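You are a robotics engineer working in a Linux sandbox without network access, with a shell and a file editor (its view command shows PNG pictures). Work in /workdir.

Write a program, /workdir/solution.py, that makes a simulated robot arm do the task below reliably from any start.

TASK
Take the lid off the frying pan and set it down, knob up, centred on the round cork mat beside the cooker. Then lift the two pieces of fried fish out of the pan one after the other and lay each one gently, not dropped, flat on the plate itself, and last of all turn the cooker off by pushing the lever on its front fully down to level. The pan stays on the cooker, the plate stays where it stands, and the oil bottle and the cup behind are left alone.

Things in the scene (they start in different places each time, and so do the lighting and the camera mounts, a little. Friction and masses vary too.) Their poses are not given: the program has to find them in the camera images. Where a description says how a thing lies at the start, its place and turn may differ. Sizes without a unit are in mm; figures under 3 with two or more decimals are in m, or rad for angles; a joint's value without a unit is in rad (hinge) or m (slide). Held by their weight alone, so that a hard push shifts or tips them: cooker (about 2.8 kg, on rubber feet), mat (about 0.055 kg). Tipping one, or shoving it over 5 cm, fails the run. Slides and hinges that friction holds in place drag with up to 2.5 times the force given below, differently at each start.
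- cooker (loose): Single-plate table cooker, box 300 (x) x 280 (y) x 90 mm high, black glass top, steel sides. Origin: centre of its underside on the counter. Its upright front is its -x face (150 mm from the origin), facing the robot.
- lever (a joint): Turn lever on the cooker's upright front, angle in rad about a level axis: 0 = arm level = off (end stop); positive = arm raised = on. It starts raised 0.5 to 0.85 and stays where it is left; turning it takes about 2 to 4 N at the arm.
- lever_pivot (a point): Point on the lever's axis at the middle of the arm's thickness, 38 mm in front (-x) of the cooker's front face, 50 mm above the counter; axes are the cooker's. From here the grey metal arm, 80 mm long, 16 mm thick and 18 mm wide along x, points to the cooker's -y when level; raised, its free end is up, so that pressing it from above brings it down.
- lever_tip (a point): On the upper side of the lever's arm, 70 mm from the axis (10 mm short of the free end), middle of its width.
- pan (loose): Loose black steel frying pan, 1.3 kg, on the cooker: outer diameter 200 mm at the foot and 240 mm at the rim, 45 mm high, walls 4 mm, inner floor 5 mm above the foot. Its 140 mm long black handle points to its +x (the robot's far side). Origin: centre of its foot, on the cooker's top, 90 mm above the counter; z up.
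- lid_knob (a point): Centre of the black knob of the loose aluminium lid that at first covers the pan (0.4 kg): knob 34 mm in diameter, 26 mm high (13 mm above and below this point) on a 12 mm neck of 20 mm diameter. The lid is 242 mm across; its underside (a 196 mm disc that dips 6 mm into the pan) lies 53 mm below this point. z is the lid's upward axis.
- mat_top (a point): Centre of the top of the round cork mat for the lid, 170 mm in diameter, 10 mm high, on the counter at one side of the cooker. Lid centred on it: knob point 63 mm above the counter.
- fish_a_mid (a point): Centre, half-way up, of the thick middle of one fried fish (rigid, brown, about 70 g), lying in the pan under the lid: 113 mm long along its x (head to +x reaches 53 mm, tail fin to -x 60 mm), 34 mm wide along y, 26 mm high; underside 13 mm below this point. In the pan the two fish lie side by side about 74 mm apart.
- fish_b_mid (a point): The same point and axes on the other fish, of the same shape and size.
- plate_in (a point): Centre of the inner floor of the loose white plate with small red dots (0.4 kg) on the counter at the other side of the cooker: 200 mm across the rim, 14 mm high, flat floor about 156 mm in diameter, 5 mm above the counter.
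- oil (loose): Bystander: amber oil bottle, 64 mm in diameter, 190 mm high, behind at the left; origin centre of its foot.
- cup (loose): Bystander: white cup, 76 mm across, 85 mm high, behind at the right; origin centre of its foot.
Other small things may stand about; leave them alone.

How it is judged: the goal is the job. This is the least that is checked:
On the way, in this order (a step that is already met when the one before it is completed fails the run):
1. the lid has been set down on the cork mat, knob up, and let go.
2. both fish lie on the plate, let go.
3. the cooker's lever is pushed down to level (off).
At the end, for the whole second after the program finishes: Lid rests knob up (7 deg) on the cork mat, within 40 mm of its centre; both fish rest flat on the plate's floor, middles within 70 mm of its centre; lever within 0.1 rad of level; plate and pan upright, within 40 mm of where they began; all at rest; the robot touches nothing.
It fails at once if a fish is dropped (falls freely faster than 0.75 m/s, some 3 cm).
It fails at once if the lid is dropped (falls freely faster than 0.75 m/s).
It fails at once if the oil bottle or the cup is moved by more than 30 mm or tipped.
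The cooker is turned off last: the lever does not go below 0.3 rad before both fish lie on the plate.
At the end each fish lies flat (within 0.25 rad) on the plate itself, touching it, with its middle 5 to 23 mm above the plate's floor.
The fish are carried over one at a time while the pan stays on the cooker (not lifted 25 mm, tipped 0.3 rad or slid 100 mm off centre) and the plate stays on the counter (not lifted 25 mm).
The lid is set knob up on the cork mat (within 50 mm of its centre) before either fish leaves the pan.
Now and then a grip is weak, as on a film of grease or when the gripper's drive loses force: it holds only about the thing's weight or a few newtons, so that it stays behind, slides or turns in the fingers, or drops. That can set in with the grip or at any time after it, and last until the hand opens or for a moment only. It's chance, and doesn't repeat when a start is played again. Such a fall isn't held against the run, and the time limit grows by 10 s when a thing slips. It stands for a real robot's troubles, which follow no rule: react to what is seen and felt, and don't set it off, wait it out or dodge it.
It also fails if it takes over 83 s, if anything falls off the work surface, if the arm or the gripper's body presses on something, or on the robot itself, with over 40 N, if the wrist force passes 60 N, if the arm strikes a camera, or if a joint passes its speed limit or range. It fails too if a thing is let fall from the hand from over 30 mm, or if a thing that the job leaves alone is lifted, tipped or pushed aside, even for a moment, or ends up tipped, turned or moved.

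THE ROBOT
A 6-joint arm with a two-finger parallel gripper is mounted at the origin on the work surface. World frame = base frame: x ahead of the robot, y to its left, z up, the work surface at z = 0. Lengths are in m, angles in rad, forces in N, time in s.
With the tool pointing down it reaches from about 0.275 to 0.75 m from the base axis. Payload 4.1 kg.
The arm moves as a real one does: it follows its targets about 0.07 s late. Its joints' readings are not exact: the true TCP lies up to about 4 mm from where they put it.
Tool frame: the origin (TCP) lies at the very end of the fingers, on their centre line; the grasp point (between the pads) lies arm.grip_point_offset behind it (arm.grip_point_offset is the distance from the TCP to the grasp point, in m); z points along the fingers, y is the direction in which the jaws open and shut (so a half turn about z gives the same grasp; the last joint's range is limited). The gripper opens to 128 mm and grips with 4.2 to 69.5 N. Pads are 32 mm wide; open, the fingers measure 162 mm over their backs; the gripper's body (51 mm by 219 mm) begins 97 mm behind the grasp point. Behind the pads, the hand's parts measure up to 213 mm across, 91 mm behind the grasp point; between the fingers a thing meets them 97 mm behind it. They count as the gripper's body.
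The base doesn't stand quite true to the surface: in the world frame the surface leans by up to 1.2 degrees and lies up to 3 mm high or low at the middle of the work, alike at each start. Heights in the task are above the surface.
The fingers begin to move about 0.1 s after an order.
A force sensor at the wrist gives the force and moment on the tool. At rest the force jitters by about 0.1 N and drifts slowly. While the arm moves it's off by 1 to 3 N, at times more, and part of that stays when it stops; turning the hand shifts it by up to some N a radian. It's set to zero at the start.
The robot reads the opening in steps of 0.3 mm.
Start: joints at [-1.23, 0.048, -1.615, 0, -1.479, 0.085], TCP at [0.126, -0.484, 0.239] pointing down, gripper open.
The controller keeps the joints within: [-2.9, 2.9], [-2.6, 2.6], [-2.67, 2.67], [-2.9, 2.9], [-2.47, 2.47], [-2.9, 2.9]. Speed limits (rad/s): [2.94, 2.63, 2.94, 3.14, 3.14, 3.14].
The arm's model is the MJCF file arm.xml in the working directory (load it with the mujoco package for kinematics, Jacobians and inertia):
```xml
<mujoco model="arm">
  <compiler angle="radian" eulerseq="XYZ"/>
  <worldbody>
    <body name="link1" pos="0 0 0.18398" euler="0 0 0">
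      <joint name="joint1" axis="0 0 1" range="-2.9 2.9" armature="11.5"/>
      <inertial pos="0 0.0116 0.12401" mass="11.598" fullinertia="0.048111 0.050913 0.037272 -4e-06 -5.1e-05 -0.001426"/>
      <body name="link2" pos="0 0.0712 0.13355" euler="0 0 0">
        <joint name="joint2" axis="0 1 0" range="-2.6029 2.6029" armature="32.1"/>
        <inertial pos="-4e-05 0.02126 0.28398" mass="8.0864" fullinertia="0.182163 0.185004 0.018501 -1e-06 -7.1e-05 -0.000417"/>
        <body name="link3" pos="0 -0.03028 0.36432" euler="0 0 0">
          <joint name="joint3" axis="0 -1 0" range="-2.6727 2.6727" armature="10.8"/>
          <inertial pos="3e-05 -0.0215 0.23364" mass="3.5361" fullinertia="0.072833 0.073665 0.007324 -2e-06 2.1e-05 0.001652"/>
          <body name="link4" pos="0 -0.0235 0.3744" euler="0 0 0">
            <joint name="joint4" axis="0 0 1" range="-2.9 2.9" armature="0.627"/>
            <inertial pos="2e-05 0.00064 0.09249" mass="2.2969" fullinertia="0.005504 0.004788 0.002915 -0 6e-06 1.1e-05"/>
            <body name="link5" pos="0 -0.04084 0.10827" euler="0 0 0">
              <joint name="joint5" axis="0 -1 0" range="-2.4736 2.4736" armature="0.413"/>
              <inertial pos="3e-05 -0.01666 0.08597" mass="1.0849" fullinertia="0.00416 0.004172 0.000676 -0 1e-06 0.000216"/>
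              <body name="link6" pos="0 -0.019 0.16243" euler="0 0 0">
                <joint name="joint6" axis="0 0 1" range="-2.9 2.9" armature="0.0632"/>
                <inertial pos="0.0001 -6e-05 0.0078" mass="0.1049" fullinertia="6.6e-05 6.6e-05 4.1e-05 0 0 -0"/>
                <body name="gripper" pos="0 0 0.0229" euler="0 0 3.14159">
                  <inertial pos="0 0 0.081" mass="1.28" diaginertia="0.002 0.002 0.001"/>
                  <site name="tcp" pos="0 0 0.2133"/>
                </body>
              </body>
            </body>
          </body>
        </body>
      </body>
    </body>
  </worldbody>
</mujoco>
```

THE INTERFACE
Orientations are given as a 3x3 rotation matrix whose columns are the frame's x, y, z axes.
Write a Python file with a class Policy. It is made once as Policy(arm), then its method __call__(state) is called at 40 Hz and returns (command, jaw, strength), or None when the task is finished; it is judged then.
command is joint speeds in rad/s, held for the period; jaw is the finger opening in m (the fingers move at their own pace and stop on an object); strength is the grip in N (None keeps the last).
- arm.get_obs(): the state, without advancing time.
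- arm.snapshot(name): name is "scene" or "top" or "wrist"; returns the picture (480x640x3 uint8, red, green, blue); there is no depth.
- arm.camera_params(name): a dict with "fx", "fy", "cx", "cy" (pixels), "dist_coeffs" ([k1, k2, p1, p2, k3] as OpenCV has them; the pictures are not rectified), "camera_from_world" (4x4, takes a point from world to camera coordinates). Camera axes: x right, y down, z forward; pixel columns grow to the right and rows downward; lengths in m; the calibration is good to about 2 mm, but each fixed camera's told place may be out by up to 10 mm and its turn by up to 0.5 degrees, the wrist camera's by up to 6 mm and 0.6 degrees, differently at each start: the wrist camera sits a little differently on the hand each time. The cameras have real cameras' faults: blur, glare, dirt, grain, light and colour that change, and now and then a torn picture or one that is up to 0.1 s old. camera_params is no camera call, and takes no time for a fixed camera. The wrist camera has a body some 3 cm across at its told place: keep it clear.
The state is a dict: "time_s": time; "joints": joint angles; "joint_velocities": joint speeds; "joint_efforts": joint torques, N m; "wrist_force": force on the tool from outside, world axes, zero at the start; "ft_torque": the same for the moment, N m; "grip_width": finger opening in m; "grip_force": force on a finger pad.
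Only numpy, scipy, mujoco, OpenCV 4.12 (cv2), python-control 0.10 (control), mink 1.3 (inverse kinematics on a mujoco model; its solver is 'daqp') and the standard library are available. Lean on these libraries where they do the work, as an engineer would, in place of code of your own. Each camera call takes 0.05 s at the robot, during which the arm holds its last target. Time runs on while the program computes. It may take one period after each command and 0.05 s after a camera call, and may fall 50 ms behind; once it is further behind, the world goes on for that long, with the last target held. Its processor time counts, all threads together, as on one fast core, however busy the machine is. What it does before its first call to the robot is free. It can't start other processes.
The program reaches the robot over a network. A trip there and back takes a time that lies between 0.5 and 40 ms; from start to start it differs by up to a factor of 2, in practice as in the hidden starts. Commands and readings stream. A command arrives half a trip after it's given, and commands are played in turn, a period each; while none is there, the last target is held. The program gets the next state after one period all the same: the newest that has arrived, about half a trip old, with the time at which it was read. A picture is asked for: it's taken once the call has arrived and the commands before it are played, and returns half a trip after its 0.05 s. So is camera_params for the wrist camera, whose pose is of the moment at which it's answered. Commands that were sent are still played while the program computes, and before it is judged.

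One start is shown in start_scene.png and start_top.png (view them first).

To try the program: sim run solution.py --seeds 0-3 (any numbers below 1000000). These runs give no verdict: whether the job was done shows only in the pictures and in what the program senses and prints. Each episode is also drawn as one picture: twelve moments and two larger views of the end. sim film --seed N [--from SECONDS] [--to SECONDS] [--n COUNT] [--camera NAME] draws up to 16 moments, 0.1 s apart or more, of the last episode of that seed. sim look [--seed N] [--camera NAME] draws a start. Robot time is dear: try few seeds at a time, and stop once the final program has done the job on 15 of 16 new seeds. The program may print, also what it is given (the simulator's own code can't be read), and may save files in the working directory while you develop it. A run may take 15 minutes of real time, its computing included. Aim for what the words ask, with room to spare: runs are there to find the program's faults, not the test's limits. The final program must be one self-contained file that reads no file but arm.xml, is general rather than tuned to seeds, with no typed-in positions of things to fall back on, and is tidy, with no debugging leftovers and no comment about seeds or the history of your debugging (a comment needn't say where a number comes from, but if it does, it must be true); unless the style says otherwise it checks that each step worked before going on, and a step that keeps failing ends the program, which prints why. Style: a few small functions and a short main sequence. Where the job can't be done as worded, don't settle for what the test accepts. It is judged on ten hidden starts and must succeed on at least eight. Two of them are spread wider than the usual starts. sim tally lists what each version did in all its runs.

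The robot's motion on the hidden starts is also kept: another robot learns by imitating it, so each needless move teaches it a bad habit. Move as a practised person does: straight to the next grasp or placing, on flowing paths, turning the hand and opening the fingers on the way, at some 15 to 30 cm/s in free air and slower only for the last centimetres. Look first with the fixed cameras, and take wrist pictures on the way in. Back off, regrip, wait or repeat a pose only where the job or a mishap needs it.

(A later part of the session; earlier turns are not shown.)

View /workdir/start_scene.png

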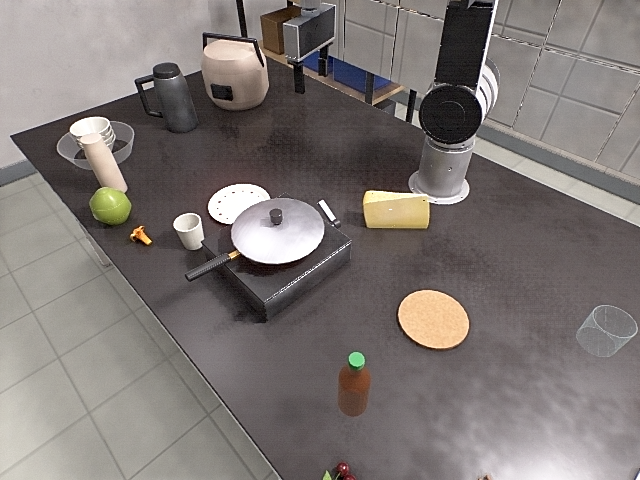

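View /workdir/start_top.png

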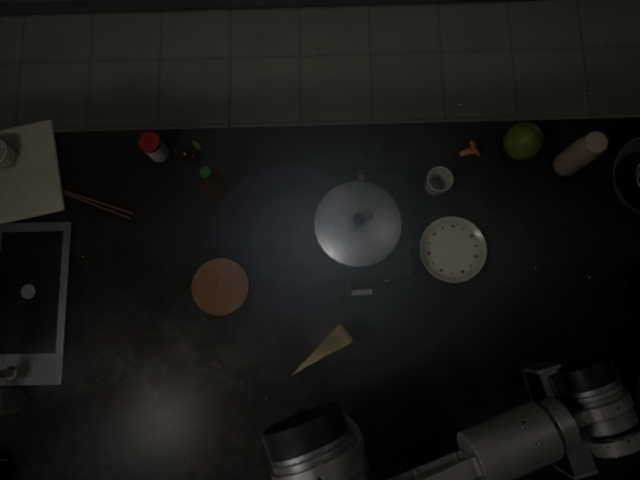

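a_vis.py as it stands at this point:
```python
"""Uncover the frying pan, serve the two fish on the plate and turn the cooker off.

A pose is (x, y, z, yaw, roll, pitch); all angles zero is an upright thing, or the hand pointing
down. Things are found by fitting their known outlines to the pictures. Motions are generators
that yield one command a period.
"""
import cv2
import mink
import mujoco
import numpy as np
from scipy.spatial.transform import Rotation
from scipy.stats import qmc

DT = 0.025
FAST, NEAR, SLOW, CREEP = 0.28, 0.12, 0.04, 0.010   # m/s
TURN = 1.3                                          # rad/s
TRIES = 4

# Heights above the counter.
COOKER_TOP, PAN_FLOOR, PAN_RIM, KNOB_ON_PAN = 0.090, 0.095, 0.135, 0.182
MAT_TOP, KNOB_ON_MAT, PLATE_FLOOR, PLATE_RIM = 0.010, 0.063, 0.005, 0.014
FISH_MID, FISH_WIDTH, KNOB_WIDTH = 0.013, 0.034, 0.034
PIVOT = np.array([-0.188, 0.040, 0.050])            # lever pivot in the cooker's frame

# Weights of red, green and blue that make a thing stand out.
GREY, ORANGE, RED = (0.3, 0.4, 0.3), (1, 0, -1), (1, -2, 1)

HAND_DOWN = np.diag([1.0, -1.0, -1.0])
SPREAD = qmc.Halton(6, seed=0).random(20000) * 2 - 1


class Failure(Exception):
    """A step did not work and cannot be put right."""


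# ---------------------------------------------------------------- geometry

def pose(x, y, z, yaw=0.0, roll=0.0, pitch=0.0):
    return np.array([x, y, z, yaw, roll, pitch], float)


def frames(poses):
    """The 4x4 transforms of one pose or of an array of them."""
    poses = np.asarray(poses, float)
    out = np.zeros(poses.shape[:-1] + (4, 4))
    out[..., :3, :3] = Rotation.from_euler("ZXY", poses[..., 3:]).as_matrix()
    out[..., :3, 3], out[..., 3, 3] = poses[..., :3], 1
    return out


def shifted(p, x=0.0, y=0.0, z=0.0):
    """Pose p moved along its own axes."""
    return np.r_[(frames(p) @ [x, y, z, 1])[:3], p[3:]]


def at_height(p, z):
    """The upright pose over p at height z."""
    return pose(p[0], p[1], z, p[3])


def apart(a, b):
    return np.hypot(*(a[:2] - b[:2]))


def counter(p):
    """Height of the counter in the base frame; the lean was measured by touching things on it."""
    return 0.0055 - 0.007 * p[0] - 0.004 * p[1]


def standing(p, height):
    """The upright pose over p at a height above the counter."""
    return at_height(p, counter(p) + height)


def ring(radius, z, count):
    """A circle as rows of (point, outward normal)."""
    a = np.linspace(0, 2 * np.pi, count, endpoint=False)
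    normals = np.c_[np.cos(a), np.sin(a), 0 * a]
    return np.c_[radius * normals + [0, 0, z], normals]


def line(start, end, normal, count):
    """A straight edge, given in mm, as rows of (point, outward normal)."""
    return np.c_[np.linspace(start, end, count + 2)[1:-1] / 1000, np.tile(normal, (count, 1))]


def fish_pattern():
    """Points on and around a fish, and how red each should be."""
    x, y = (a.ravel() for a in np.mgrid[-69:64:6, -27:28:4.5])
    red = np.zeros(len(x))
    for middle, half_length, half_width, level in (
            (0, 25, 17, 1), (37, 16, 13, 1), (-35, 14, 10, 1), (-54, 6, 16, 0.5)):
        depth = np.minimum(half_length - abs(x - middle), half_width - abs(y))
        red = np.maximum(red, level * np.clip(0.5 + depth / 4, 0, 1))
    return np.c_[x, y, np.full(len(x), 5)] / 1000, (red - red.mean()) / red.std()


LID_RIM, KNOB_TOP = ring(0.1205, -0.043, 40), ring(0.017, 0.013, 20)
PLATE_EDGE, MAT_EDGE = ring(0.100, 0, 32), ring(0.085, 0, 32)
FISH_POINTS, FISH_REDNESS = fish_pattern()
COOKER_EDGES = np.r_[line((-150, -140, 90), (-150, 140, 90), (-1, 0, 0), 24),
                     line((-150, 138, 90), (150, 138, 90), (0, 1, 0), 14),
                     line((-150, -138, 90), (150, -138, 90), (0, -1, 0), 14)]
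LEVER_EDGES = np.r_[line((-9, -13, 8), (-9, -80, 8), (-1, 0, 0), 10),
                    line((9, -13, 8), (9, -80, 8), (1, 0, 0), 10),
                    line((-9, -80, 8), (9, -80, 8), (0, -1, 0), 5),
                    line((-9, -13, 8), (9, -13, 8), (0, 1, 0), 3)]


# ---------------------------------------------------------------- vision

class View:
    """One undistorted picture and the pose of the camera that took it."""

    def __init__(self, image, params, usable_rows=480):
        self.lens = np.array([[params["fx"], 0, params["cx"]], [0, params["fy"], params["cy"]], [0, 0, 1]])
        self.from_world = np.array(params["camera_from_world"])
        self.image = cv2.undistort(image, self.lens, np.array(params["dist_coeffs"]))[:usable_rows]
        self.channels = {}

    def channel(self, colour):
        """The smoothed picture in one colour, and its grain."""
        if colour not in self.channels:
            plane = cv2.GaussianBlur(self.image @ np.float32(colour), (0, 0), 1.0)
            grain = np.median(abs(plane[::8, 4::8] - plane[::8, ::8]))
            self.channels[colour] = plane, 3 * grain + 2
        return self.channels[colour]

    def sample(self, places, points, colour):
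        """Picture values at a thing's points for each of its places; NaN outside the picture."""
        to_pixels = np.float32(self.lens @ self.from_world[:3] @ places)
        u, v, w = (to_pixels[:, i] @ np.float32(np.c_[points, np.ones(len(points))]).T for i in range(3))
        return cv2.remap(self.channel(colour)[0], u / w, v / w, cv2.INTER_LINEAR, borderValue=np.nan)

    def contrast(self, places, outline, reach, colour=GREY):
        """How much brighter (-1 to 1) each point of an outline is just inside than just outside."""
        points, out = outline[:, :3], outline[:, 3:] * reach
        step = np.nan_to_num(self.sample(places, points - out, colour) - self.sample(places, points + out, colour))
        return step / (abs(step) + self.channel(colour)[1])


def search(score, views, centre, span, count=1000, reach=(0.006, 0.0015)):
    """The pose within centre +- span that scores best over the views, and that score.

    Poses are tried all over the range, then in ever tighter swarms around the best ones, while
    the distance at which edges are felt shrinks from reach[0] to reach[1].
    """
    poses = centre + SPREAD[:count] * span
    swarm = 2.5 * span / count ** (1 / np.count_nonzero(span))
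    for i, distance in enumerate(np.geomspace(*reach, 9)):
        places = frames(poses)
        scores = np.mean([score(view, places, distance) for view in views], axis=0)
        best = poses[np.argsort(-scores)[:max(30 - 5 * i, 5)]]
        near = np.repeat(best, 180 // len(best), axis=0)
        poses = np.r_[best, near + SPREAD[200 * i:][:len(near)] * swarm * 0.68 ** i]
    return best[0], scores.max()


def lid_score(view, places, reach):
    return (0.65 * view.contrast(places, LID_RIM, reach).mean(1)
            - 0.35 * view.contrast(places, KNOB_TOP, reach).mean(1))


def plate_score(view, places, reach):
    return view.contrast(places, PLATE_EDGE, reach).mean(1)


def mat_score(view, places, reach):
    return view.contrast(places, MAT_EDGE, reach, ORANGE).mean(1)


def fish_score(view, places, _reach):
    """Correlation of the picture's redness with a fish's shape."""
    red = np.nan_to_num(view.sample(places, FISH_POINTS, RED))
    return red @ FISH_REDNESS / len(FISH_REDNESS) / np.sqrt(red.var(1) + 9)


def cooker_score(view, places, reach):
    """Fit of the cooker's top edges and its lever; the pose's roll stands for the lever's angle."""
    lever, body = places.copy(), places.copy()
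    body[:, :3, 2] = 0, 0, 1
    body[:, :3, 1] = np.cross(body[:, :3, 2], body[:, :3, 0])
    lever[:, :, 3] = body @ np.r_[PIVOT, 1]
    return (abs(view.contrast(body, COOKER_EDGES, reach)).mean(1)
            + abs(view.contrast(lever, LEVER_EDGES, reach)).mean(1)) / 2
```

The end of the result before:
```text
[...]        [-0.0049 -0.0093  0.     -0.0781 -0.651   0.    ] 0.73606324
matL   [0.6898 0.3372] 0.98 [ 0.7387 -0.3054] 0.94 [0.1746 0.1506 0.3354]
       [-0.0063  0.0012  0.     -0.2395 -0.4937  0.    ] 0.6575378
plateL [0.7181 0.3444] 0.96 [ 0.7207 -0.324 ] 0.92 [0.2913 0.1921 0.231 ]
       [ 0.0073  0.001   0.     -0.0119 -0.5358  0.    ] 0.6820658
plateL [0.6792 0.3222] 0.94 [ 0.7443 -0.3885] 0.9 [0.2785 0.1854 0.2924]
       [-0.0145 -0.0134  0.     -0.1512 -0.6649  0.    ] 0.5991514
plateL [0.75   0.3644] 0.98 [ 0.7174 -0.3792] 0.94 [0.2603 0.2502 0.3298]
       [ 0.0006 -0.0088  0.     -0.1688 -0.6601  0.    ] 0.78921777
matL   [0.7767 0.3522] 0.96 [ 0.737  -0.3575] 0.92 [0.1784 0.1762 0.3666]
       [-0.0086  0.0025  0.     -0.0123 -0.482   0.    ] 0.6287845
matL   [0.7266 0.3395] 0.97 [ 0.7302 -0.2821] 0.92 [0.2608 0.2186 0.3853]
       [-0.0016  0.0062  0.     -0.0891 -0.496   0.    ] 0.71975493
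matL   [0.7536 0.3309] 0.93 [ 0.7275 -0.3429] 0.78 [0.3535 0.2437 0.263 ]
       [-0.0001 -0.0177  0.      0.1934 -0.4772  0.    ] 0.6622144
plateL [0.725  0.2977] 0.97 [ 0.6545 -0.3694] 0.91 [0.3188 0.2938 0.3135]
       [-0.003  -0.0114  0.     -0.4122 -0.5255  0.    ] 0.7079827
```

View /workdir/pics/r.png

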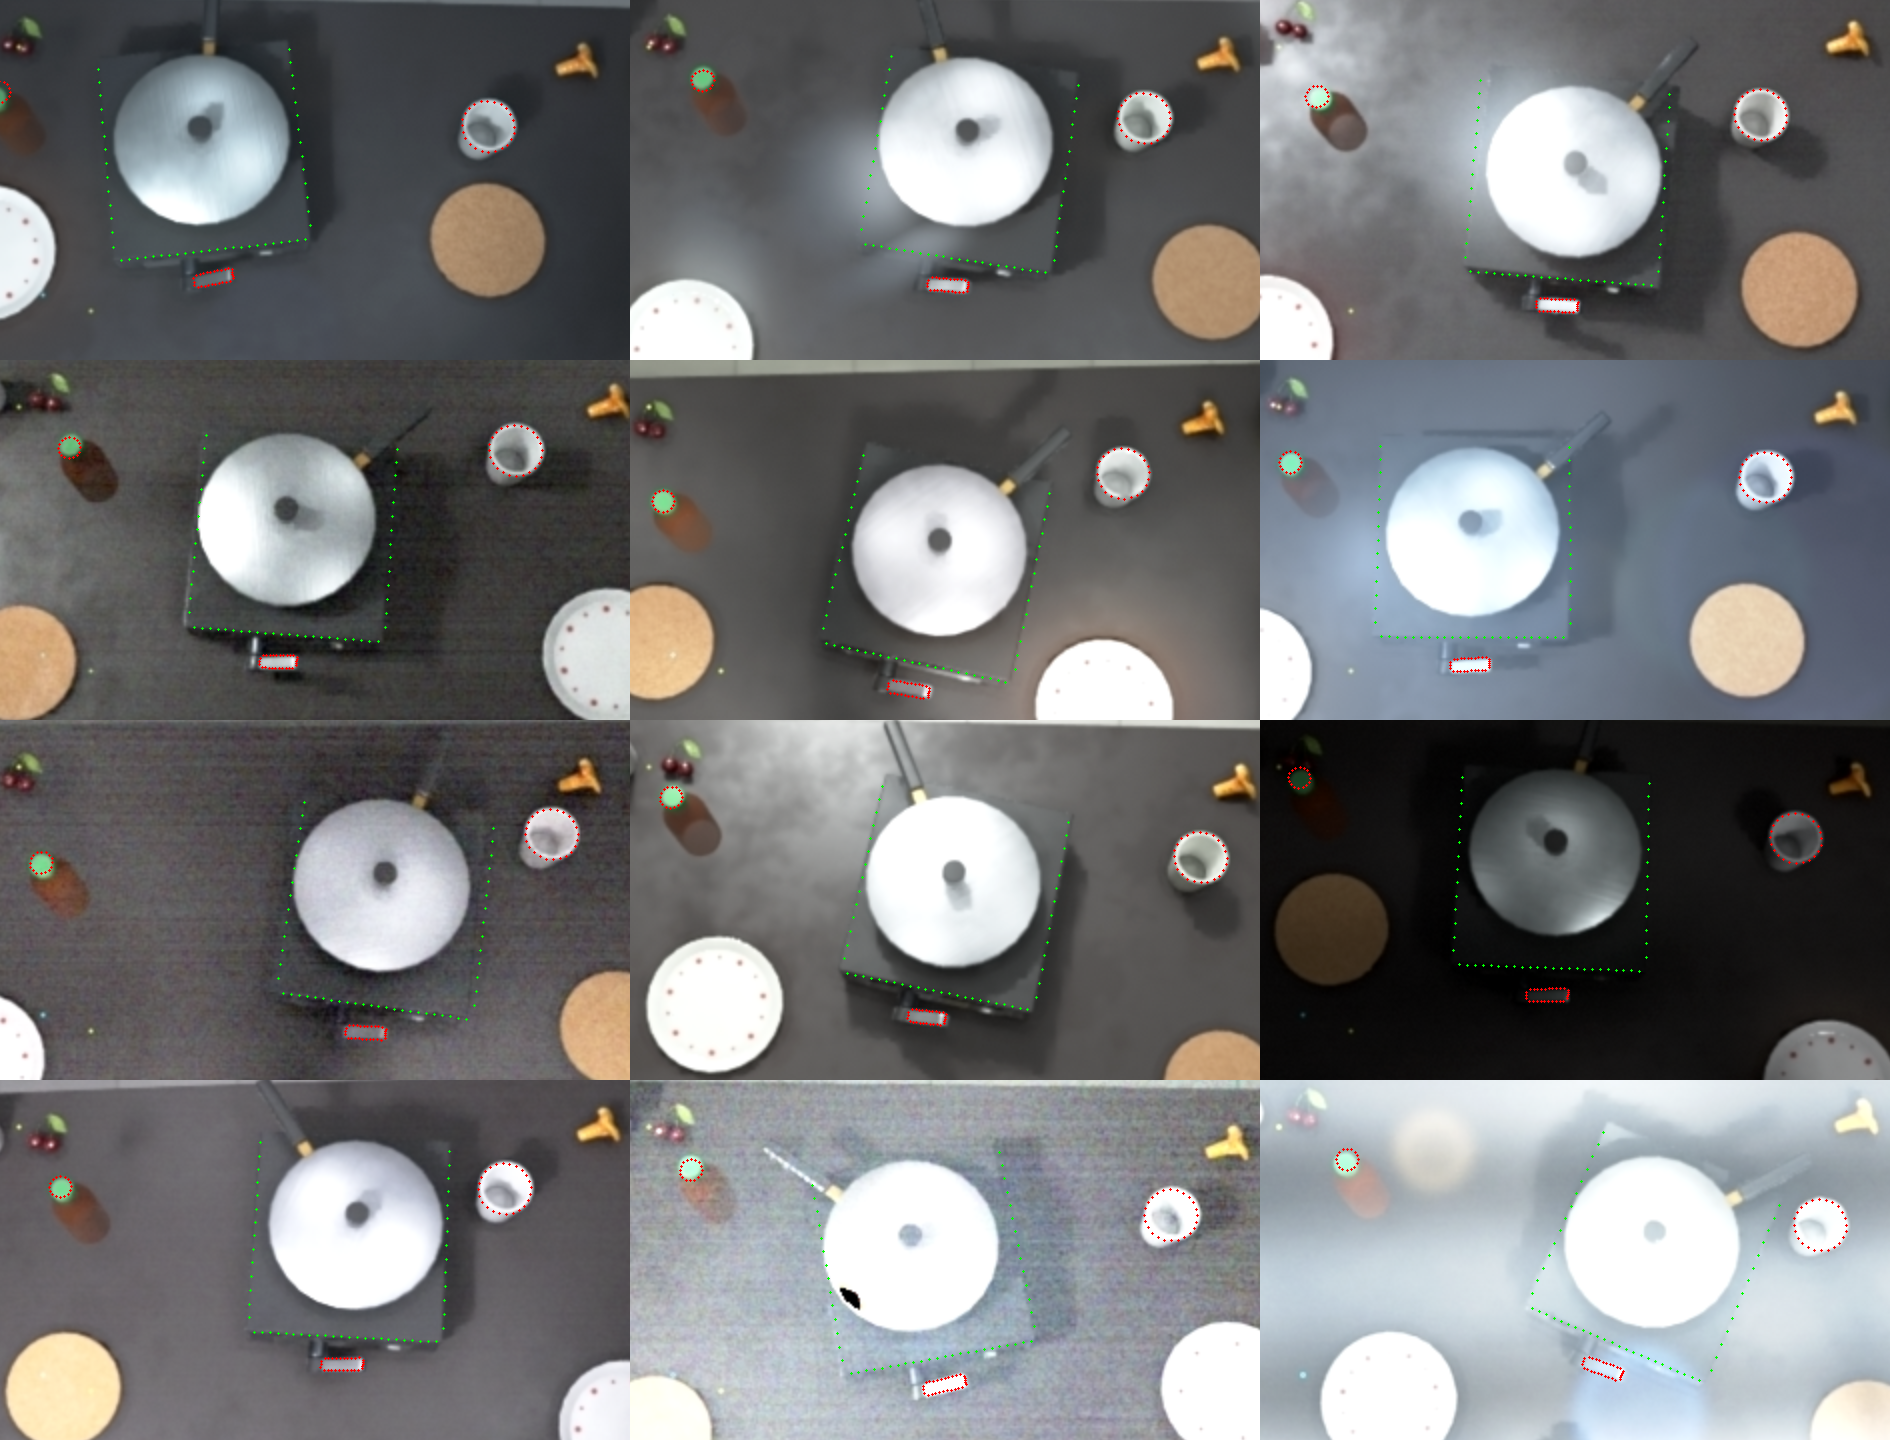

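```bash
cd /workdir; python - <<'E'
s=open('a_vis.py').read()
s=s.replace('''import cv2
import mink''','''from collections import deque
from types import SimpleNamespace

import cv2
import mink''')
s=s.replace('''FAST, NEAR, SLOW, CREEP = 0.28, 0.12, 0.04, 0.010   # m/s''','''FAST, NEAR, SLOW, CREEP = 0.28, 0.14, 0.04, 0.011   # m/s''')
a=s.index('# Heights above');b=s.index('HAND_DOWN')
s=s[:a]+'''# Heights above the counter.
COOKER_TOP, PAN_FLOOR, KNOB_ON_PAN, BOTTLE_TOP, CUP_TOP = 0.090, 0.095, 0.182, 0.190, 0.085
MAT_TOP, KNOB_ON_MAT, PLATE_FLOOR, PLATE_RIM, LEVER_OFF = 0.010, 0.063, 0.005, 0.014, 0.058

# Sizes of things.
LID_RADIUS, PAN_RADIUS, PLATE_RADIUS, BOTTLE_RADIUS, CUP_RADIUS = 0.121, 0.120, 0.100, 0.032, 0.038
COOKER_HALF = np.array([0.150, 0.140])
FISH_MID = 0.013
PIVOT = np.array([-0.188, 0.040, 0.050])            # the lever's pivot in the cooker's frame

# How a thing is handled: fingertip depth below its grasp point, jaw opening before and after,
# grip force, fingertip height while it is carried, and how far it reaches out from the fingers.
LID = SimpleNamespace(depth=0.014, opening=0.070, release=0.060, force=22, carry=0.205, radius=LID_RADIUS)
FISH = SimpleNamespace(depth=0.008, opening=0.056, release=0.046, force=12, carry=0.168, radius=0.065)

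# Weights of red, green and blue that make a thing stand out.
GREY, ORANGE, RED, GREEN = (0.3, 0.4, 0.3), (1, 0, -1), (1, -2, 1), (-1, 2, -1)

'''+s[b:]
s=s.replace("HAND_DOWN = np.diag([1.0, -1.0, -1.0])","HAND_DOWN = np.diag([1.0, -1.0, -1.0, 1.0])")
s=s.replace("PLATE_EDGE, MAT_EDGE = ring(0.100, 0, 32), ring(0.085, 0, 32)","PLATE_EDGE, MAT_EDGE = ring(PLATE_RADIUS, 0, 32), ring(0.085, 0, 32)\nBOTTLE_CAP, CUP_RIM = ring(0.015, 0, 16), ring(CUP_RADIUS, 0, 24)")
s=s.replace('''(0, 1, 0), 3)]
''','''(0, 1, 0), 3)]
OPEN_FINGERS = np.vstack([np.r_[line((16, 64 * s, -5), (16, 80 * s, -5), (1, 0, 0), 8),
                                line((16, 80 * s, -5), (16, 81 * s, -65), (0, s, 0), 10),
                                line((-16, 64 * s, -5), (-16, 64 * s, -45), (0, -s, 0), 8)] for s in (1, -1)])
''')
s=s.replace('''def __init__(self, image, params, usable_rows=480):''','''def __init__(self, image, params, from_world):''').replace('np.array(params["camera_from_world"])','from_world').replace('[:usable_rows]','')
a=s.index('def plate_score');b=s.index('def fish_score')
s=s[:a]+'''def outline_score(outline, colour=GREY):
    """The score of a thing that has more of a colour than its surroundings."""
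    return lambda view, places, reach: view.contrast(places, outline, reach, colour).mean(1)


def finger_score(view, places, reach):
    return -view.contrast(places, OPEN_FINGERS, reach).mean(1)


'''+s[b:]
s+='''

def find_fish(views, kitchen, near, radius, other=None):
    """The best fish within a radius of a place, apart from another fish, and its score."""
    def score(view, places, reach):
        places[:, 2, 3] = support(kitchen, places[:, :2, 3].T) + FISH_MID
        free = other is None or np.hypot(*(places[:, :2, 3] - other[:2]).T) > 0.03
        return fish_score(view, places, reach) * free

    count = min(int(1.5e6 * radius ** 2) + 800, len(SPREAD))
    fish, fit = search(score, views, at_height(near, 0), pose(radius, radius, 0, np.pi), count)
    return at_height(fish, support(kitchen, fish) + FISH_MID), fit


def support(kitchen, xy):
    """Height of what a thing at xy (one point, or rows of x and y) would lie on."""
    x, y = xy[0], xy[1]
    dx, dy, yaw = x - kitchen.cooker[0], y - kitchen.cooker[1], kitchen.cooker[3]
    on_cooker = ((abs(dx * np.cos(yaw) + dy * np.sin(yaw)) < COOKER_HALF[0])
                 & (abs(dy * np.cos(yaw) - dx * np.sin(yaw)) < COOKER_HALF[1]))
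    in_pan = np.hypot(x - kitchen.pan[0], y - kitchen.pan[1]) < PAN_RADIUS
    on_plate = np.hypot(x - kitchen.plate[0], y - kitchen.plate[1]) < PLATE_RADIUS
    return counter(xy) + np.select([in_pan, on_cooker, on_plate], [PAN_FLOOR, COOKER_TOP, PLATE_FLOOR])


# ---------------------------------------------------------------- robot

class Robot:
    """The arm, its hand and its cameras."""

    def __init__(self, arm):
        self.arm = arm
        model = mujoco.MjModel.from_xml_path("arm.xml")
        self.target, self.measured = mink.Configuration(model), mink.Configuration(model)
        self.task = mink.FrameTask("tcp", "site", position_cost=1.0, orientation_cost=0.3, lm_damping=1e-3)
        self.limits = [mink.ConfigurationLimit(model),
                       mink.VelocityLimit(model, {model.joint(i).name: 1.0 for i in range(6)})]
        self.forces = deque(maxlen=20)
        self.jaw, self.strength = 0.128, LID.force
        self.state = self.pose = self.wrist_params = self.wrist_from_tool = None
        self.fixed_error = np.zeros(6)

    def sense(self, state):
        self.state = state
        self.measured.update(state["joints"])
        self.forces.append(state["wrist_force"][2])
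        if self.pose is None:
            self.target.update(state["joints"])
            tool = self.tool()
            self.pose = np.r_[tool[:3, 3], Rotation.from_matrix((tool @ HAND_DOWN)[:3, :3]).as_euler("ZXY")]

    def tool(self):
        return self.measured.get_transform_frame_to_world("tcp", "site").as_matrix()

    def here(self):
        """Where the fingertips really are; they trail the commanded pose."""
        return np.r_[self.tool()[:3, 3], self.pose[3:]]

    def jolt(self):
        """How far the upward force on the hand has jumped above that of the last half second."""
        return self.forces[-1] - np.median(self.forces)

    def command(self, p):
        before, self.pose = self.target.q, p
        self.task.set_target(mink.SE3.from_matrix(frames(p) @ HAND_DOWN))
        for _ in range(2):
            speeds = mink.solve_ik(self.target, [self.task], DT, "daqp", 1e-6, limits=self.limits)
            self.target.integrate_inplace(speeds, DT)
        return (self.target.q - before) / DT, self.jaw, self.strength

    def wait(self, seconds, until=lambda: False):
        for _ in range(round(seconds / DT)):
            if until():
                return
            yield self.command(self.pose)

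    def move(self, legs, touch=lambda: False, abort=lambda: False):
        """Follow (pose, speed) legs with rounded corners; returns whether touch() ended the move.

        On touch() the hand stays where it is; on abort() it brakes smoothly.
        """
        window = np.hanning(21)[1:-1]
        path = [self.pose]
        for p, speed in legs:
            seconds = max(np.linalg.norm((p - path[-1])[:3]) / speed, abs(p - path[-1])[3:].max() / TURN)
            path += list(np.linspace(path[-1], p, max(round(seconds / DT), 1) + 1)[1:])
        recent = deque([self.pose] * len(window), maxlen=len(window))
        ahead = deque(path + path[-1:] * (len(window) - 2))
        braking = False
        while ahead:
            if touch():
                yield self.command(np.r_[self.pose[:2], self.here()[2], self.pose[3:]])
                return True
            if not braking and abort():
                braking, ahead = True, deque([recent[-1]] * len(window))
            recent.append(ahead.popleft())
            yield self.command(window @ np.array(recent) / window.sum())
        return False

    def calibrate_wrist_camera(self):
        """Correct the wrist camera's told place by where it sees the open fingers."""
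        self.wrist_params = self.arm.camera_params("wrist")
        self.wrist_from_tool = self.wrist_params["camera_from_world"] @ self.tool()
        for _ in range(2):
            view = View(self.arm.snapshot("wrist"), self.wrist_params, self.wrist_from_tool)
            error, fit = search(finger_score, [view], np.zeros(6), pose(0.008, 0.008, 0.005), 600, (0.003, 0.001))
            if fit > 0.55:
                self.wrist_from_tool = self.wrist_from_tool @ frames(error)
                return

    def wrist_view(self):
        image = self.arm.snapshot("wrist")[:375]    # the hand's body fills the rows below
        self.sense(self.arm.get_obs())
        return View(image, self.wrist_params, self.wrist_from_tool @ np.linalg.inv(self.tool()))

    def fixed_view(self, name):
        params = self.arm.camera_params(name)
        return View(self.arm.snapshot(name), params, params["camera_from_world"] @ frames(self.fixed_error))

    def look(self, find, good):
        """Let the arm settle, then return the pose that find(wrist view) sees well, or None."""
        for _ in range(3):
            yield from self.wait(0.125)
            found, fit = find(self.wrist_view())
            if fit > good:
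                return found
        return None


# ---------------------------------------------------------------- planning

def hand_yaw(yaw, now, place):
    """Of the two hand turns that give the same grasp, the nearer that the last joint allows."""
    options = yaw + np.pi * np.arange(-3, 4)
    options = options[abs(options - np.arctan2(place[1], place[0])) < 2.3]
    return options[np.argmin(abs(options - now))]


def route(kitchen, start, goal, height, radius=0.06):
    """Legs that go up from start, across at a height and round the bottle, and down to goal."""
    height, length = max(height, start[2], goal[2]), apart(start, goal)
    if length < 0.02:
        return [(goal, NEAR)]

    def along(distance):
        return at_height(start + (goal - start) * distance / length, height)

    rise, fall = (min(0.35 * (height - p[2]), 0.06, length / 3) for p in (start, goal))
    corners = [at_height(start, height - rise), along(rise)]
    passing = (kitchen.bottle - start)[:2] @ (goal - start)[:2] / length
    if 0 < passing < length:
        via, room = along(passing), radius + BOTTLE_RADIUS + 0.03
        if apart(via, kitchen.bottle) < room:
            via[:2] = kitchen.bottle[:2] + (via - kitchen.bottle)[:2] * room / apart(via, kitchen.bottle)
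            corners.append(via)
            rise, fall = min(rise, passing), min(fall, (length - passing) / 2)
            corners[1] = along(0) if passing < 2 * rise else corners[1]
    corners += [along(length - fall), at_height(goal, height - fall), goal]
    return [(p, FAST) for p in corners]


def lid_place(kitchen):
    """The mat's centre, or as near to it as the lid fits beside the cup, the bottle and the cooker."""
    inside = np.linalg.inv(frames(kitchen.cooker)) @ np.r_[kitchen.mat[:3], 1]
    cooker_edge = shifted(kitchen.cooker, *np.clip(inside[:2], -COOKER_HALF, COOKER_HALF))
    shift = np.zeros(6)
    for thing, radius in 3 * [(kitchen.cup, CUP_RADIUS), (kitchen.bottle, BOTTLE_RADIUS), (cooker_edge, 0)]:
        away = (kitchen.mat + shift - thing)[:2]
        shift[:2] += away * max((LID_RADIUS + radius + 0.012) / np.hypot(*away) - 1, 0)
    return standing(kitchen.mat + shift * 0.03 / max(np.hypot(*shift[:2]), 0.03), KNOB_ON_MAT)


def fish_places(kitchen, yaw):
    """Two places side by side on the plate, the one farther from the pan first."""
    if apart(kitchen.plate, kitchen.bottle) < 0.24:     # keep the hand's long side off the bottle
        yaw = np.arctan2(*(kitchen.bottle - kitchen.plate)[1::-1])
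    centre = standing(pose(*kitchen.plate[:3], yaw), PLATE_FLOOR + FISH_MID)
    return sorted((shifted(centre, y=y) for y in (-0.032, 0.032)), key=lambda p: -apart(p, kitchen.pan))


def level_lever(cooker, along, height, out=0.0):
    """The hand's pose at a distance along the lever from its pivot and a height above the counter."""
    return standing(shifted(cooker, PIVOT[0] - 0.002 - out, PIVOT[1] - along), height)


# ---------------------------------------------------------------- steps

def survey(robot):
    """Find the things on the counter with the fixed cameras; the top one gives their exact places."""
    things = {"lid": (lid_score, pose(0.55, 0, KNOB_ON_PAN), pose(0.3, 0.45, 0)),
              "plate": (outline_score(PLATE_EDGE), pose(0.5, 0, PLATE_RIM), pose(0.3, 0.62, 0)),
              "mat": (outline_score(MAT_EDGE, ORANGE), pose(0.5, 0, MAT_TOP), pose(0.3, 0.62, 0)),
              "bottle": (outline_score(BOTTLE_CAP, GREEN), pose(0.7, 0.35, BOTTLE_TOP), pose(0.2, 0.25, 0)),
              "cup": (outline_score(CUP_RIM), pose(0.7, -0.35, CUP_TOP), pose(0.2, 0.25, 0))}
    found = {}
    for _ in range(TRIES):
        views = [robot.fixed_view("top"), robot.fixed_view("scene")]
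        for name in [name for name in things if name not in found]:
            score, centre, span = things[name]
            rough, fit = search(score, views, centre, span, int(30000 * span[0] * span[1]) + 1000, (0.016, 0.009))
            exact, top_fit = search(score, views[:1], standing(rough, centre[2]), pose(0.02, 0.02, 0), 200, (0.007, 0.004))
            if fit > 0.5:
                found[name] = exact if top_fit > 0.4 else rough
        if len(found) == len(things):
            cooker, _ = search(cooker_score, views[:1], standing(found["lid"], 0) + pose(0, 0, 0, 0, -0.68),
                               pose(0.035, 0.035, 0, 0.65, 0.18), 7000, (0.006, 0.003))
            return SimpleNamespace(cooker=at_height(cooker, cooker[2]), **found)
    raise Failure("cannot see the " + ", ".join(name for name in things if name not in found))


def approach_lid(robot, kitchen):
    """Go to the lid, see it from close by, and correct all that the fixed cameras told by it."""
    robot.jaw = LID.opening
    yield from robot.move([(at_height(shifted(kitchen.lid, x=-0.04), 0.255), FAST)])
    lid = yield from robot.look(lambda view: search(lid_score, [view], kitchen.lid, pose(0.035, 0.035, 0), 600), 0.5)
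    if lid is None:
        raise Failure("the wrist camera does not see the lid")
    robot.fixed_error = kitchen.lid - lid
    for place in vars(kitchen).values():
        place -= robot.fixed_error
    kitchen.pan = lid


def transfer(robot, kitchen, kind, thing, goal, careful=False):
    """Grasp a thing from just above and set it down at goal.

    Returns None if it was felt to come to rest there, else the place where it went astray.
    """
    thing, goal = thing.copy(), goal.copy()
    thing[3] = hand_yaw(thing[3], robot.pose[3], thing)
    goal[3] = hand_yaw(goal[3], thing[3], goal)
    grasp, rest = shifted(thing, z=-kind.depth), shifted(goal, z=-kind.depth)

    robot.jaw = kind.opening
    blocked = yield from robot.move([(shifted(grasp, z=0.04), 1.5 * NEAR), (grasp, 0.6 * SLOW if careful else NEAR)],
                                    touch=lambda: robot.jolt() > 8)
    if blocked and robot.here()[2] > grasp[2] + 0.012:
        return thing
    robot.jaw, robot.strength = 0.0, kind.force
    yield from robot.wait(0.7, until=lambda: robot.state["grip_force"] > 0.8 * kind.force)
    width = robot.state["grip_width"]
    if not 0.018 < width < 0.045:
        return thing

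    lost = []

    def slipped():
        if not lost and robot.state["grip_width"] < min(width - 0.008, 0.019):
            lost.append(robot.here())
        return bool(lost)

    def landed():
        above = robot.here()[2] - rest[2]
        return apart(robot.here(), rest) < 0.01 and above < 0.04 and robot.jolt() > (3 if above < 0.006 else 8)

    legs = route(kitchen, robot.pose, shifted(rest, z=0.045), kind.carry, kind.radius)
    legs[0] = legs[0][0], 1.3 * NEAR
    legs += [(shifted(rest, z=0.022), NEAR), (shifted(rest, z=0.004), SLOW), (shifted(rest, z=-0.009), CREEP)]
    touched = yield from robot.move(legs, touch=landed, abort=slipped)
    if lost:
        return lost[0]
    seated = touched and abs(robot.here()[2] - rest[2]) < 0.006
    robot.jaw = kind.release
    yield from robot.wait(0.6, until=lambda: robot.state["grip_width"] > width + 0.006)
    return None if seated else goal


def rise_to_search(robot, kitchen, place, height):
    """After a mishap: let go, and bring the wrist camera over a place."""
    robot.jaw = max(robot.jaw, FISH.release)
    yield from robot.wait(0.3, until=lambda: robot.state["grip_width"] > 0.04)
    over = pose(*place[:2], height, np.clip(robot.pose[3], -0.5, 0.5))
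    over = shifted(over, x=-0.04)
    over[:2] *= min(1, 0.67 / np.hypot(*over[:2]))
    robot.jaw = max(robot.jaw, robot.state["grip_width"])
    clear = at_height(robot.pose, max(robot.pose[2], min(robot.pose[2] + 0.1, 0.2)))
    yield from robot.move([(clear, FAST), (over, FAST)])
    yield from robot.wait(0.2)


def find_lid_again(view, near):
    """The pose of a lid that may lie at any height and tilt."""
    rough, _ = search(lid_score, [view], pose(*near[:2], 0.125), pose(0.13, 0.13, 0.075, 0, 0.5, 0.5), 20000, (0.015, 0.006))
    return search(lid_score, [view], rough, pose(0.012, 0.012, 0.025, 0, 0.15, 0.15), 3000)


def uncover(robot, kitchen):
    """Move the lid from the pan to the mat."""
    lid, goal = kitchen.pan, lid_place(kitchen)
    for attempt in range(TRIES):
        astray = yield from transfer(robot, kitchen, LID, lid, goal, careful=apart(lid, kitchen.pan) > 0.015)
        if astray is None:
            return
        print("the lid did not arrive as expected; looking for it")
        yield from rise_to_search(robot, kitchen, astray, 0.29)
        lid = yield from robot.look(lambda view: find_lid_again(view, astray), 0.55)
        if lid is None:
            raise Failure("lost sight of the lid")
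        if np.hypot(*lid[4:]) < 0.1:
            lid = at_height(lid, lid[2])
            if apart(lid, kitchen.pan) < 0.015:
                lid[2] = kitchen.pan[2]
            elif apart(lid, goal) < 0.01 or apart(lid, kitchen.mat) < 0.015:
                return
    raise Failure("could not bring the lid to the mat")


def spot_fish(robot, kitchen):
    """Rough poses of both fish from the top camera, the one nearer to the plate first."""
    views = [robot.fixed_view("top")]
    first, fit = find_fish(views, kitchen, kitchen.pan, 0.055)
    if fit < 0.6:
        views = [robot.fixed_view("scene")]
        first, fit = find_fish(views, kitchen, kitchen.pan, 0.055)
    second, _ = find_fish(views, kitchen, 2 * kitchen.pan - first, 0.035, other=first)
    return sorted((first, second), key=lambda p: apart(p, kitchen.plate))


def serve(robot, kitchen, index, goal, astray=None):
    """Move one fish to its place on the plate."""
    fish, other = kitchen.fish[index], kitchen.fish[1 - index]
    for attempt in range(TRIES):
        if astray is not None:
            print("a fish is not where it should be; looking for it")
            yield from rise_to_search(robot, kitchen, astray, 0.25)
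            fish = yield from robot.look(lambda view: find_fish([view], kitchen, astray, 0.13, other), 0.6)
            if fish is None:
                raise Failure("lost sight of a fish")
            if apart(fish, goal) < 0.012 and abs(np.sin(fish[3] - goal[3])) < 0.2:
                break
        hover = pose(*fish[:2], max(fish[2] + 0.07, 0.14), hand_yaw(fish[3], robot.pose[3], fish))
        yield from robot.move(route(kitchen, robot.pose, hover, 0.175))
        seen = yield from robot.look(lambda view: find_fish([view], kitchen, fish, 0.025), 0.6)
        if seen is None:
            astray = fish
            continue
        centred = shifted(goal, x=0.0035 * np.sign(np.cos(hand_yaw(goal[3], hover[3], goal) - goal[3])
                                                   * np.cos(seen[3] - hover[3])))
        astray = yield from transfer(robot, kitchen, FISH, seen, centred, careful=astray is not None)
        if astray is None:
            break
    else:
        raise Failure("could not bring a fish to the plate")
    kitchen.fish[index] = goal


def missing_fish(robot, kitchen):
    """Indices of the fish that neither fixed camera sees at their places on the plate."""
    missing = [0, 1]
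    for name in ("top", "scene"):
        if missing:
            view = robot.fixed_view(name)
            missing = [i for i in missing if find_fish([view], kitchen, kitchen.fish[i], 0.02)[1] < 0.5]
    return missing


def approach_lever(robot, kitchen):
    """Close the fingers on the way to just above the lever."""
    legs = route(kitchen, robot.pose, level_lever(kitchen.cooker, 0.03, 0.15, out=0.015), 0.15)
    for command in robot.move(legs):
        if robot.here()[2] > 0.07:
            robot.jaw = 0.0
        yield command


def switch_off(robot, kitchen):
    """Press the lever along its arc until its end stop is felt at the height of a level lever."""
    for attempt in range(TRIES):
        start = kitchen.cooker + pose(0, 0, 0, 0, -0.45 if attempt else -0.68)
        span = pose(0.015, 0.015, 0, 0.08, 0.45 if attempt else 0.2)
        seen = yield from robot.look(lambda view: search(cooker_score, [view], start, span, 2500, (0.004, 0.0015)), 0.35)
        if seen is not None:
            kitchen.cooker = at_height(seen, seen[2])
        arc = [(level_lever(kitchen.cooker, along, height), speed) for along, height, speed in (
            (0.033, 0.122, NEAR), (0.045, 0.100, 0.07), (0.057, 0.072, 0.06),
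            (0.058, LEVER_OFF + 0.005, SLOW), (0.058, LEVER_OFF - 0.009, CREEP))]
        level = counter(arc[-1][0]) + LEVER_OFF
        stopped = yield from robot.move(arc, touch=lambda: robot.jolt() > (7 if robot.here()[2] < level + 0.004 else 20))
        done = stopped and abs(robot.here()[2] - level) < 0.005
        yield from robot.move([(shifted(robot.pose, z=0.05), NEAR)])
        if done:
            return
        yield from approach_lever(robot, kitchen)
    raise Failure("the lever did not go down to level")


def job(robot):
    robot.calibrate_wrist_camera()
    kitchen = survey(robot)
    yield from approach_lid(robot, kitchen)
    yield from uncover(robot, kitchen)
    kitchen.fish = spot_fish(robot, kitchen)
    places = fish_places(kitchen, kitchen.fish[0][3])
    for index, place in enumerate(places):
        yield from serve(robot, kitchen, index, place)
    yield from approach_lever(robot, kitchen)
    for index in missing_fish(robot, kitchen):
        yield from serve(robot, kitchen, index, places[index], astray=places[index])
        yield from approach_lever(robot, kitchen)
    yield from switch_off(robot, kitchen)


class Policy:
    def __init__(self, arm):
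        cv2.setNumThreads(1)
        self.robot = Robot(arm)
        self.steps = job(self.robot)

    def __call__(self, state):
        self.robot.sense(state)
        try:
            return next(self.steps, None)
        except Failure as failure:
            print("giving up:", failure)
            return None
'''
open('solution.py','w').write(s)
E
cat > dbg.py <<'E'


# ---- development harness
import pickle, time as _t, os
np.set_printoptions(precision=4, suppress=True, linewidth=200)
LOG=[]; PICS=[]; _R=[None]
def _now(): return round(_R[0].state['time_s'],2)
_cmd=Robot.command
def _command(s,p):
    st=s.state; LOG.append(np.r_[st['time_s'],p[:4],s.tool()[:3,3],st['wrist_force'],st['grip_width'],st['grip_force'],s.jolt()])
    c=_cmd(s,p)
    return INJECT(s,c)
def INJECT(s,c): return c
Robot.command=_command
_vi=View.__init__
def _vinit(s,im,p,T): _vi(s,im,p,T); PICS.append((_now(),im,p,T))
View.__init__=_vinit
_s=search
def search(score,views,centre,span,*a,**k):
    r=_s(score,views,centre,span,*a,**k)
    if VERB or score.__name__!='<lambda>': print(_now(),score.__name__[:6],r[0].round(3)[:4 if not span[4] else 6],round(float(r[1]),2))
    return r
VERB=False
_mv=Robot.move
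def _move(s,legs,**k):
    r=yield from _mv(s,legs,**k)
    if r: print(_now(),'touch dz',round((s.here()[2]-legs[-1][0][2]-.009)*1000,1),'w',round(s.state['grip_width'],4))
    return r
Robot.move=_move
_lp=lid_place
def lid_place(k):
    r=_lp(k); print('lid nudge',round(apart(r,k.mat),3),'mat',k.mat[:2],'plate',k.plate[:2],'ck',k.cooker[:4]); _R.append(k); return r
_P=Policy
class Policy(_P):
    def __call__(s,st):
        _R[0]=s.robot; c=_P.__call__(s,st)
        if c is None:
            PICS.append((_now(),s.robot.arm.snapshot('top'),None,None));PICS.append((_now(),s.robot.arm.snapshot('scene'),None,None))
            f=f'd/run{_t.time():.2f}.pkl';print(f);pickle.dump((np.array(LOG),PICS,vars(_R[-1]) if len(_R)>1 else None),open(f,'wb'))
        return c
E
cat solution.py dbg.py > dev.py; sim run dev.py --seeds 0-3 --film
```

```text
seed 0: ran (31.02 s, 0.22 s of it while the program computed)
  peaks (forces smoothed over 0.04 s; joint_speed as a share of its limit): {'wrist_N': 20.53, 'joint_speed': 0.26}
  printed:
    0.0 finger [-0.003  0.003 -0.001  0.   ] 0.91
    0.0 lid_sc [ 0.679 -0.056  0.182  0.   ] 0.88
    0.0 lid_sc [ 0.68  -0.06   0.183  0.   ] 0.93
    0.0 cooker [ 0.671 -0.069  0.001 -0.152 -0.513  0.   ] 0.7
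    3.48 lid_sc [ 0.675 -0.056  0.183  0.   ] 0.86
    lid nudge 0.0 mat [ 0.4968 -0.4256] plate [0.3926 0.3487] ck [ 0.6661 -0.0652  0.001  -0.1516]
    7.95 touch dz 2.3 w 0.0336
    8.15 score [ 0.671 -0.022  0.     0.121] 0.91
    8.15 score [ 0.692 -0.089  0.    -2.916] 0.9
    10.85 score [ 0.675 -0.024  0.     0.117] 0.89
    15.68 touch dz 1.8 w 0.0339
    19.02 score [ 0.695 -0.091  0.    -2.862] 0.87
    23.88 touch dz 2.0 w 0.0346
    26.23 score [0.393 0.388 0.    0.131] 0.86
    26.23 score [0.393 0.324 0.    3.206] 0.83
    26.51 cooker [ 0.664 -0.064  0.001 -0.133 -0.584  0.   ] 0.7
    28.76 touch dz -0.5 w 0.0003
    d/run1799216599.94.pkl
seed 1: ran (42.18 s, 0.23 s of it while the program computed)
  peaks (forces smoothed over 0.04 s; joint_speed as a share of its limit): {'wrist_N': 37.47, 'joint_speed': 0.45}
  printed:
    0.0 finger [-0.002 -0.004 -0.001  0.   ] 0.87
    0.0 lid_sc [0.689 0.12  0.182 0.   ] 0.84
    0.0 lid_sc [0.678 0.125 0.182 0.   ] 0.92
    0.0 cooker [ 0.68   0.126  0.     0.129 -0.577  0.   ] 0.65
    3.84 lid_sc [0.682 0.112 0.182 0.   ] 0.83
    lid nudge 0.0 mat [ 0.5704 -0.3065] plate [0.5375 0.4286] ck [0.6841 0.1128 0.0003 0.1293]
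    7.77 touch dz 29.0 w 0.0336
    the lid did not arrive as expected; looking for it
    9.57 lid_sc [ 0.57  -0.309  0.082  0.     0.033 -0.273] 0.9
    9.57 lid_sc [ 0.568 -0.307  0.092  0.     0.001 -0.309] 0.83
    13.7 touch dz 26.1 w 0.0336
    the lid did not arrive as expected; looking for it
    15.53 lid_sc [ 0.57  -0.305  0.092  0.     0.016 -0.296] 0.9
    15.53 lid_sc [ 0.567 -0.303  0.092  0.    -0.002 -0.304] 0.83
    20.65 touch dz -0.6 w 0.0336
    20.85 score [ 0.68   0.15   0.    -0.066] 0.9
    20.85 score [0.676 0.075 0.    2.988] 0.89
    23.69 score [ 0.68   0.151  0.    -0.064] 0.93
    28.02 touch dz 1.4 w 0.0339
    30.85 score [0.674 0.076 0.    3.01 ] 0.94
    35.2 touch dz 1.8 w 0.0339
    37.4 score [0.551 0.46  0.    2.856] 0.82
    37.4 score [ 0.529  0.399  0.    -3.401] 0.86
    37.69 cooker [ 0.682  0.114  0.     0.118 -0.634  0.   ] 0.65
    39.92 touch dz -0.4 w 0.0003
    d/run1799216614.77.pkl
seed 2: ran (31.97 s, 0.14 s of it while the program computed)
  peaks (forces smoothed over 0.04 s; joint_speed as a share of its limit): {'wrist_N': 18.37, 'joint_speed': 0.23}
  printed:
    0.0 finger [-0.004  0.002  0.002  0.   ] 0.75
    0.0 lid_sc [0.649 0.041 0.182 0.   ] 0.87
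    0.0 lid_sc [0.651 0.034 0.183 0.   ] 0.91
    0.0 cooker [ 0.646  0.025  0.001 -0.075 -0.688  0.   ] 0.72
    3.59 lid_sc [0.64  0.031 0.183 0.   ] 0.8
    lid nudge 0.0 mat [0.4538 0.4289] plate [ 0.4619 -0.4385] ck [ 0.635   0.021   0.0008 -0.0752]
    8.12 touch dz 2.7 w 0.0336
    8.32 score [ 0.666  0.056  0.    -0.83 ] 0.87
    8.32 score [ 0.618 -0.002  0.     2.146] 0.86
    11.13 score [0.62  0.001 0.    2.136] 0.91
    15.96 touch dz 1.9 w 0.0339
    19.34 score [ 0.668  0.058  0.    -0.816] 0.91
    24.37 touch dz 1.1 w 0.0339
    27.17 score [ 0.427 -0.455  0.    -1.015] 0.81
    27.17 score [ 0.488 -0.43   0.     2.121] 0.84
    27.46 cooker [ 0.635  0.024  0.001 -0.066 -0.701  0.   ] 0.7
    29.68 touch dz -0.4 w 0.0003
    d/run1799216597.57.pkl
seed 3: ran (30.76 s, 0.16 s of it while the program computed)
  peaks (forces smoothed over 0.04 s; joint_speed as a share of its limit): {'wrist_N': 19.41, 'joint_speed': 0.32}
  printed:
    0.0 finger [ 0.001  0.001 -0.003  0.   ] 0.88
    0.0 lid_sc [ 0.619 -0.034  0.182  0.   ] 0.91
    0.0 lid_sc [ 0.618 -0.04   0.183  0.   ] 0.91
    0.0 cooker [ 0.621 -0.034  0.001 -0.063 -0.5    0.   ] 0.75
    3.3 lid_sc [ 0.613 -0.03   0.183  0.   ] 0.84
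    lid nudge 0.0 mat [ 0.4629 -0.3716] plate [0.3708 0.4196] ck [ 0.6167 -0.0245  0.0013 -0.0633]
    7.67 touch dz 2.2 w 0.0336
    7.88 score [ 0.635 -0.002  0.    -0.531] 0.9
    7.88 score [ 0.588 -0.058  0.     2.325] 0.9
    10.47 score [ 0.637 -0.     0.    -0.546] 0.94
    15.38 touch dz 1.8 w 0.0343
    18.68 score [ 0.591 -0.056  0.     2.348] 0.94
    23.48 touch dz 2.2 w 0.0343
    26.0 score [ 0.389  0.448  0.    -0.528] 0.88
    26.0 score [0.344 0.4   0.    2.595] 0.88
    26.27 cooker [ 0.617 -0.03   0.001 -0.092 -0.49   0.   ] 0.74
    28.5 touch dz -0.5 w 0.0003
    d/run1799216594.98.pkl
seed 0 drawn, picture: /workdir/pics/film_19_0.png
seed 1 drawn, picture: /workdir/pics/film_19_1.png
seed 2 drawn, picture: /workdir/pics/film_19_2.png
seed 3 drawn, picture: /workdir/pics/film_19_3.png
4 run
```

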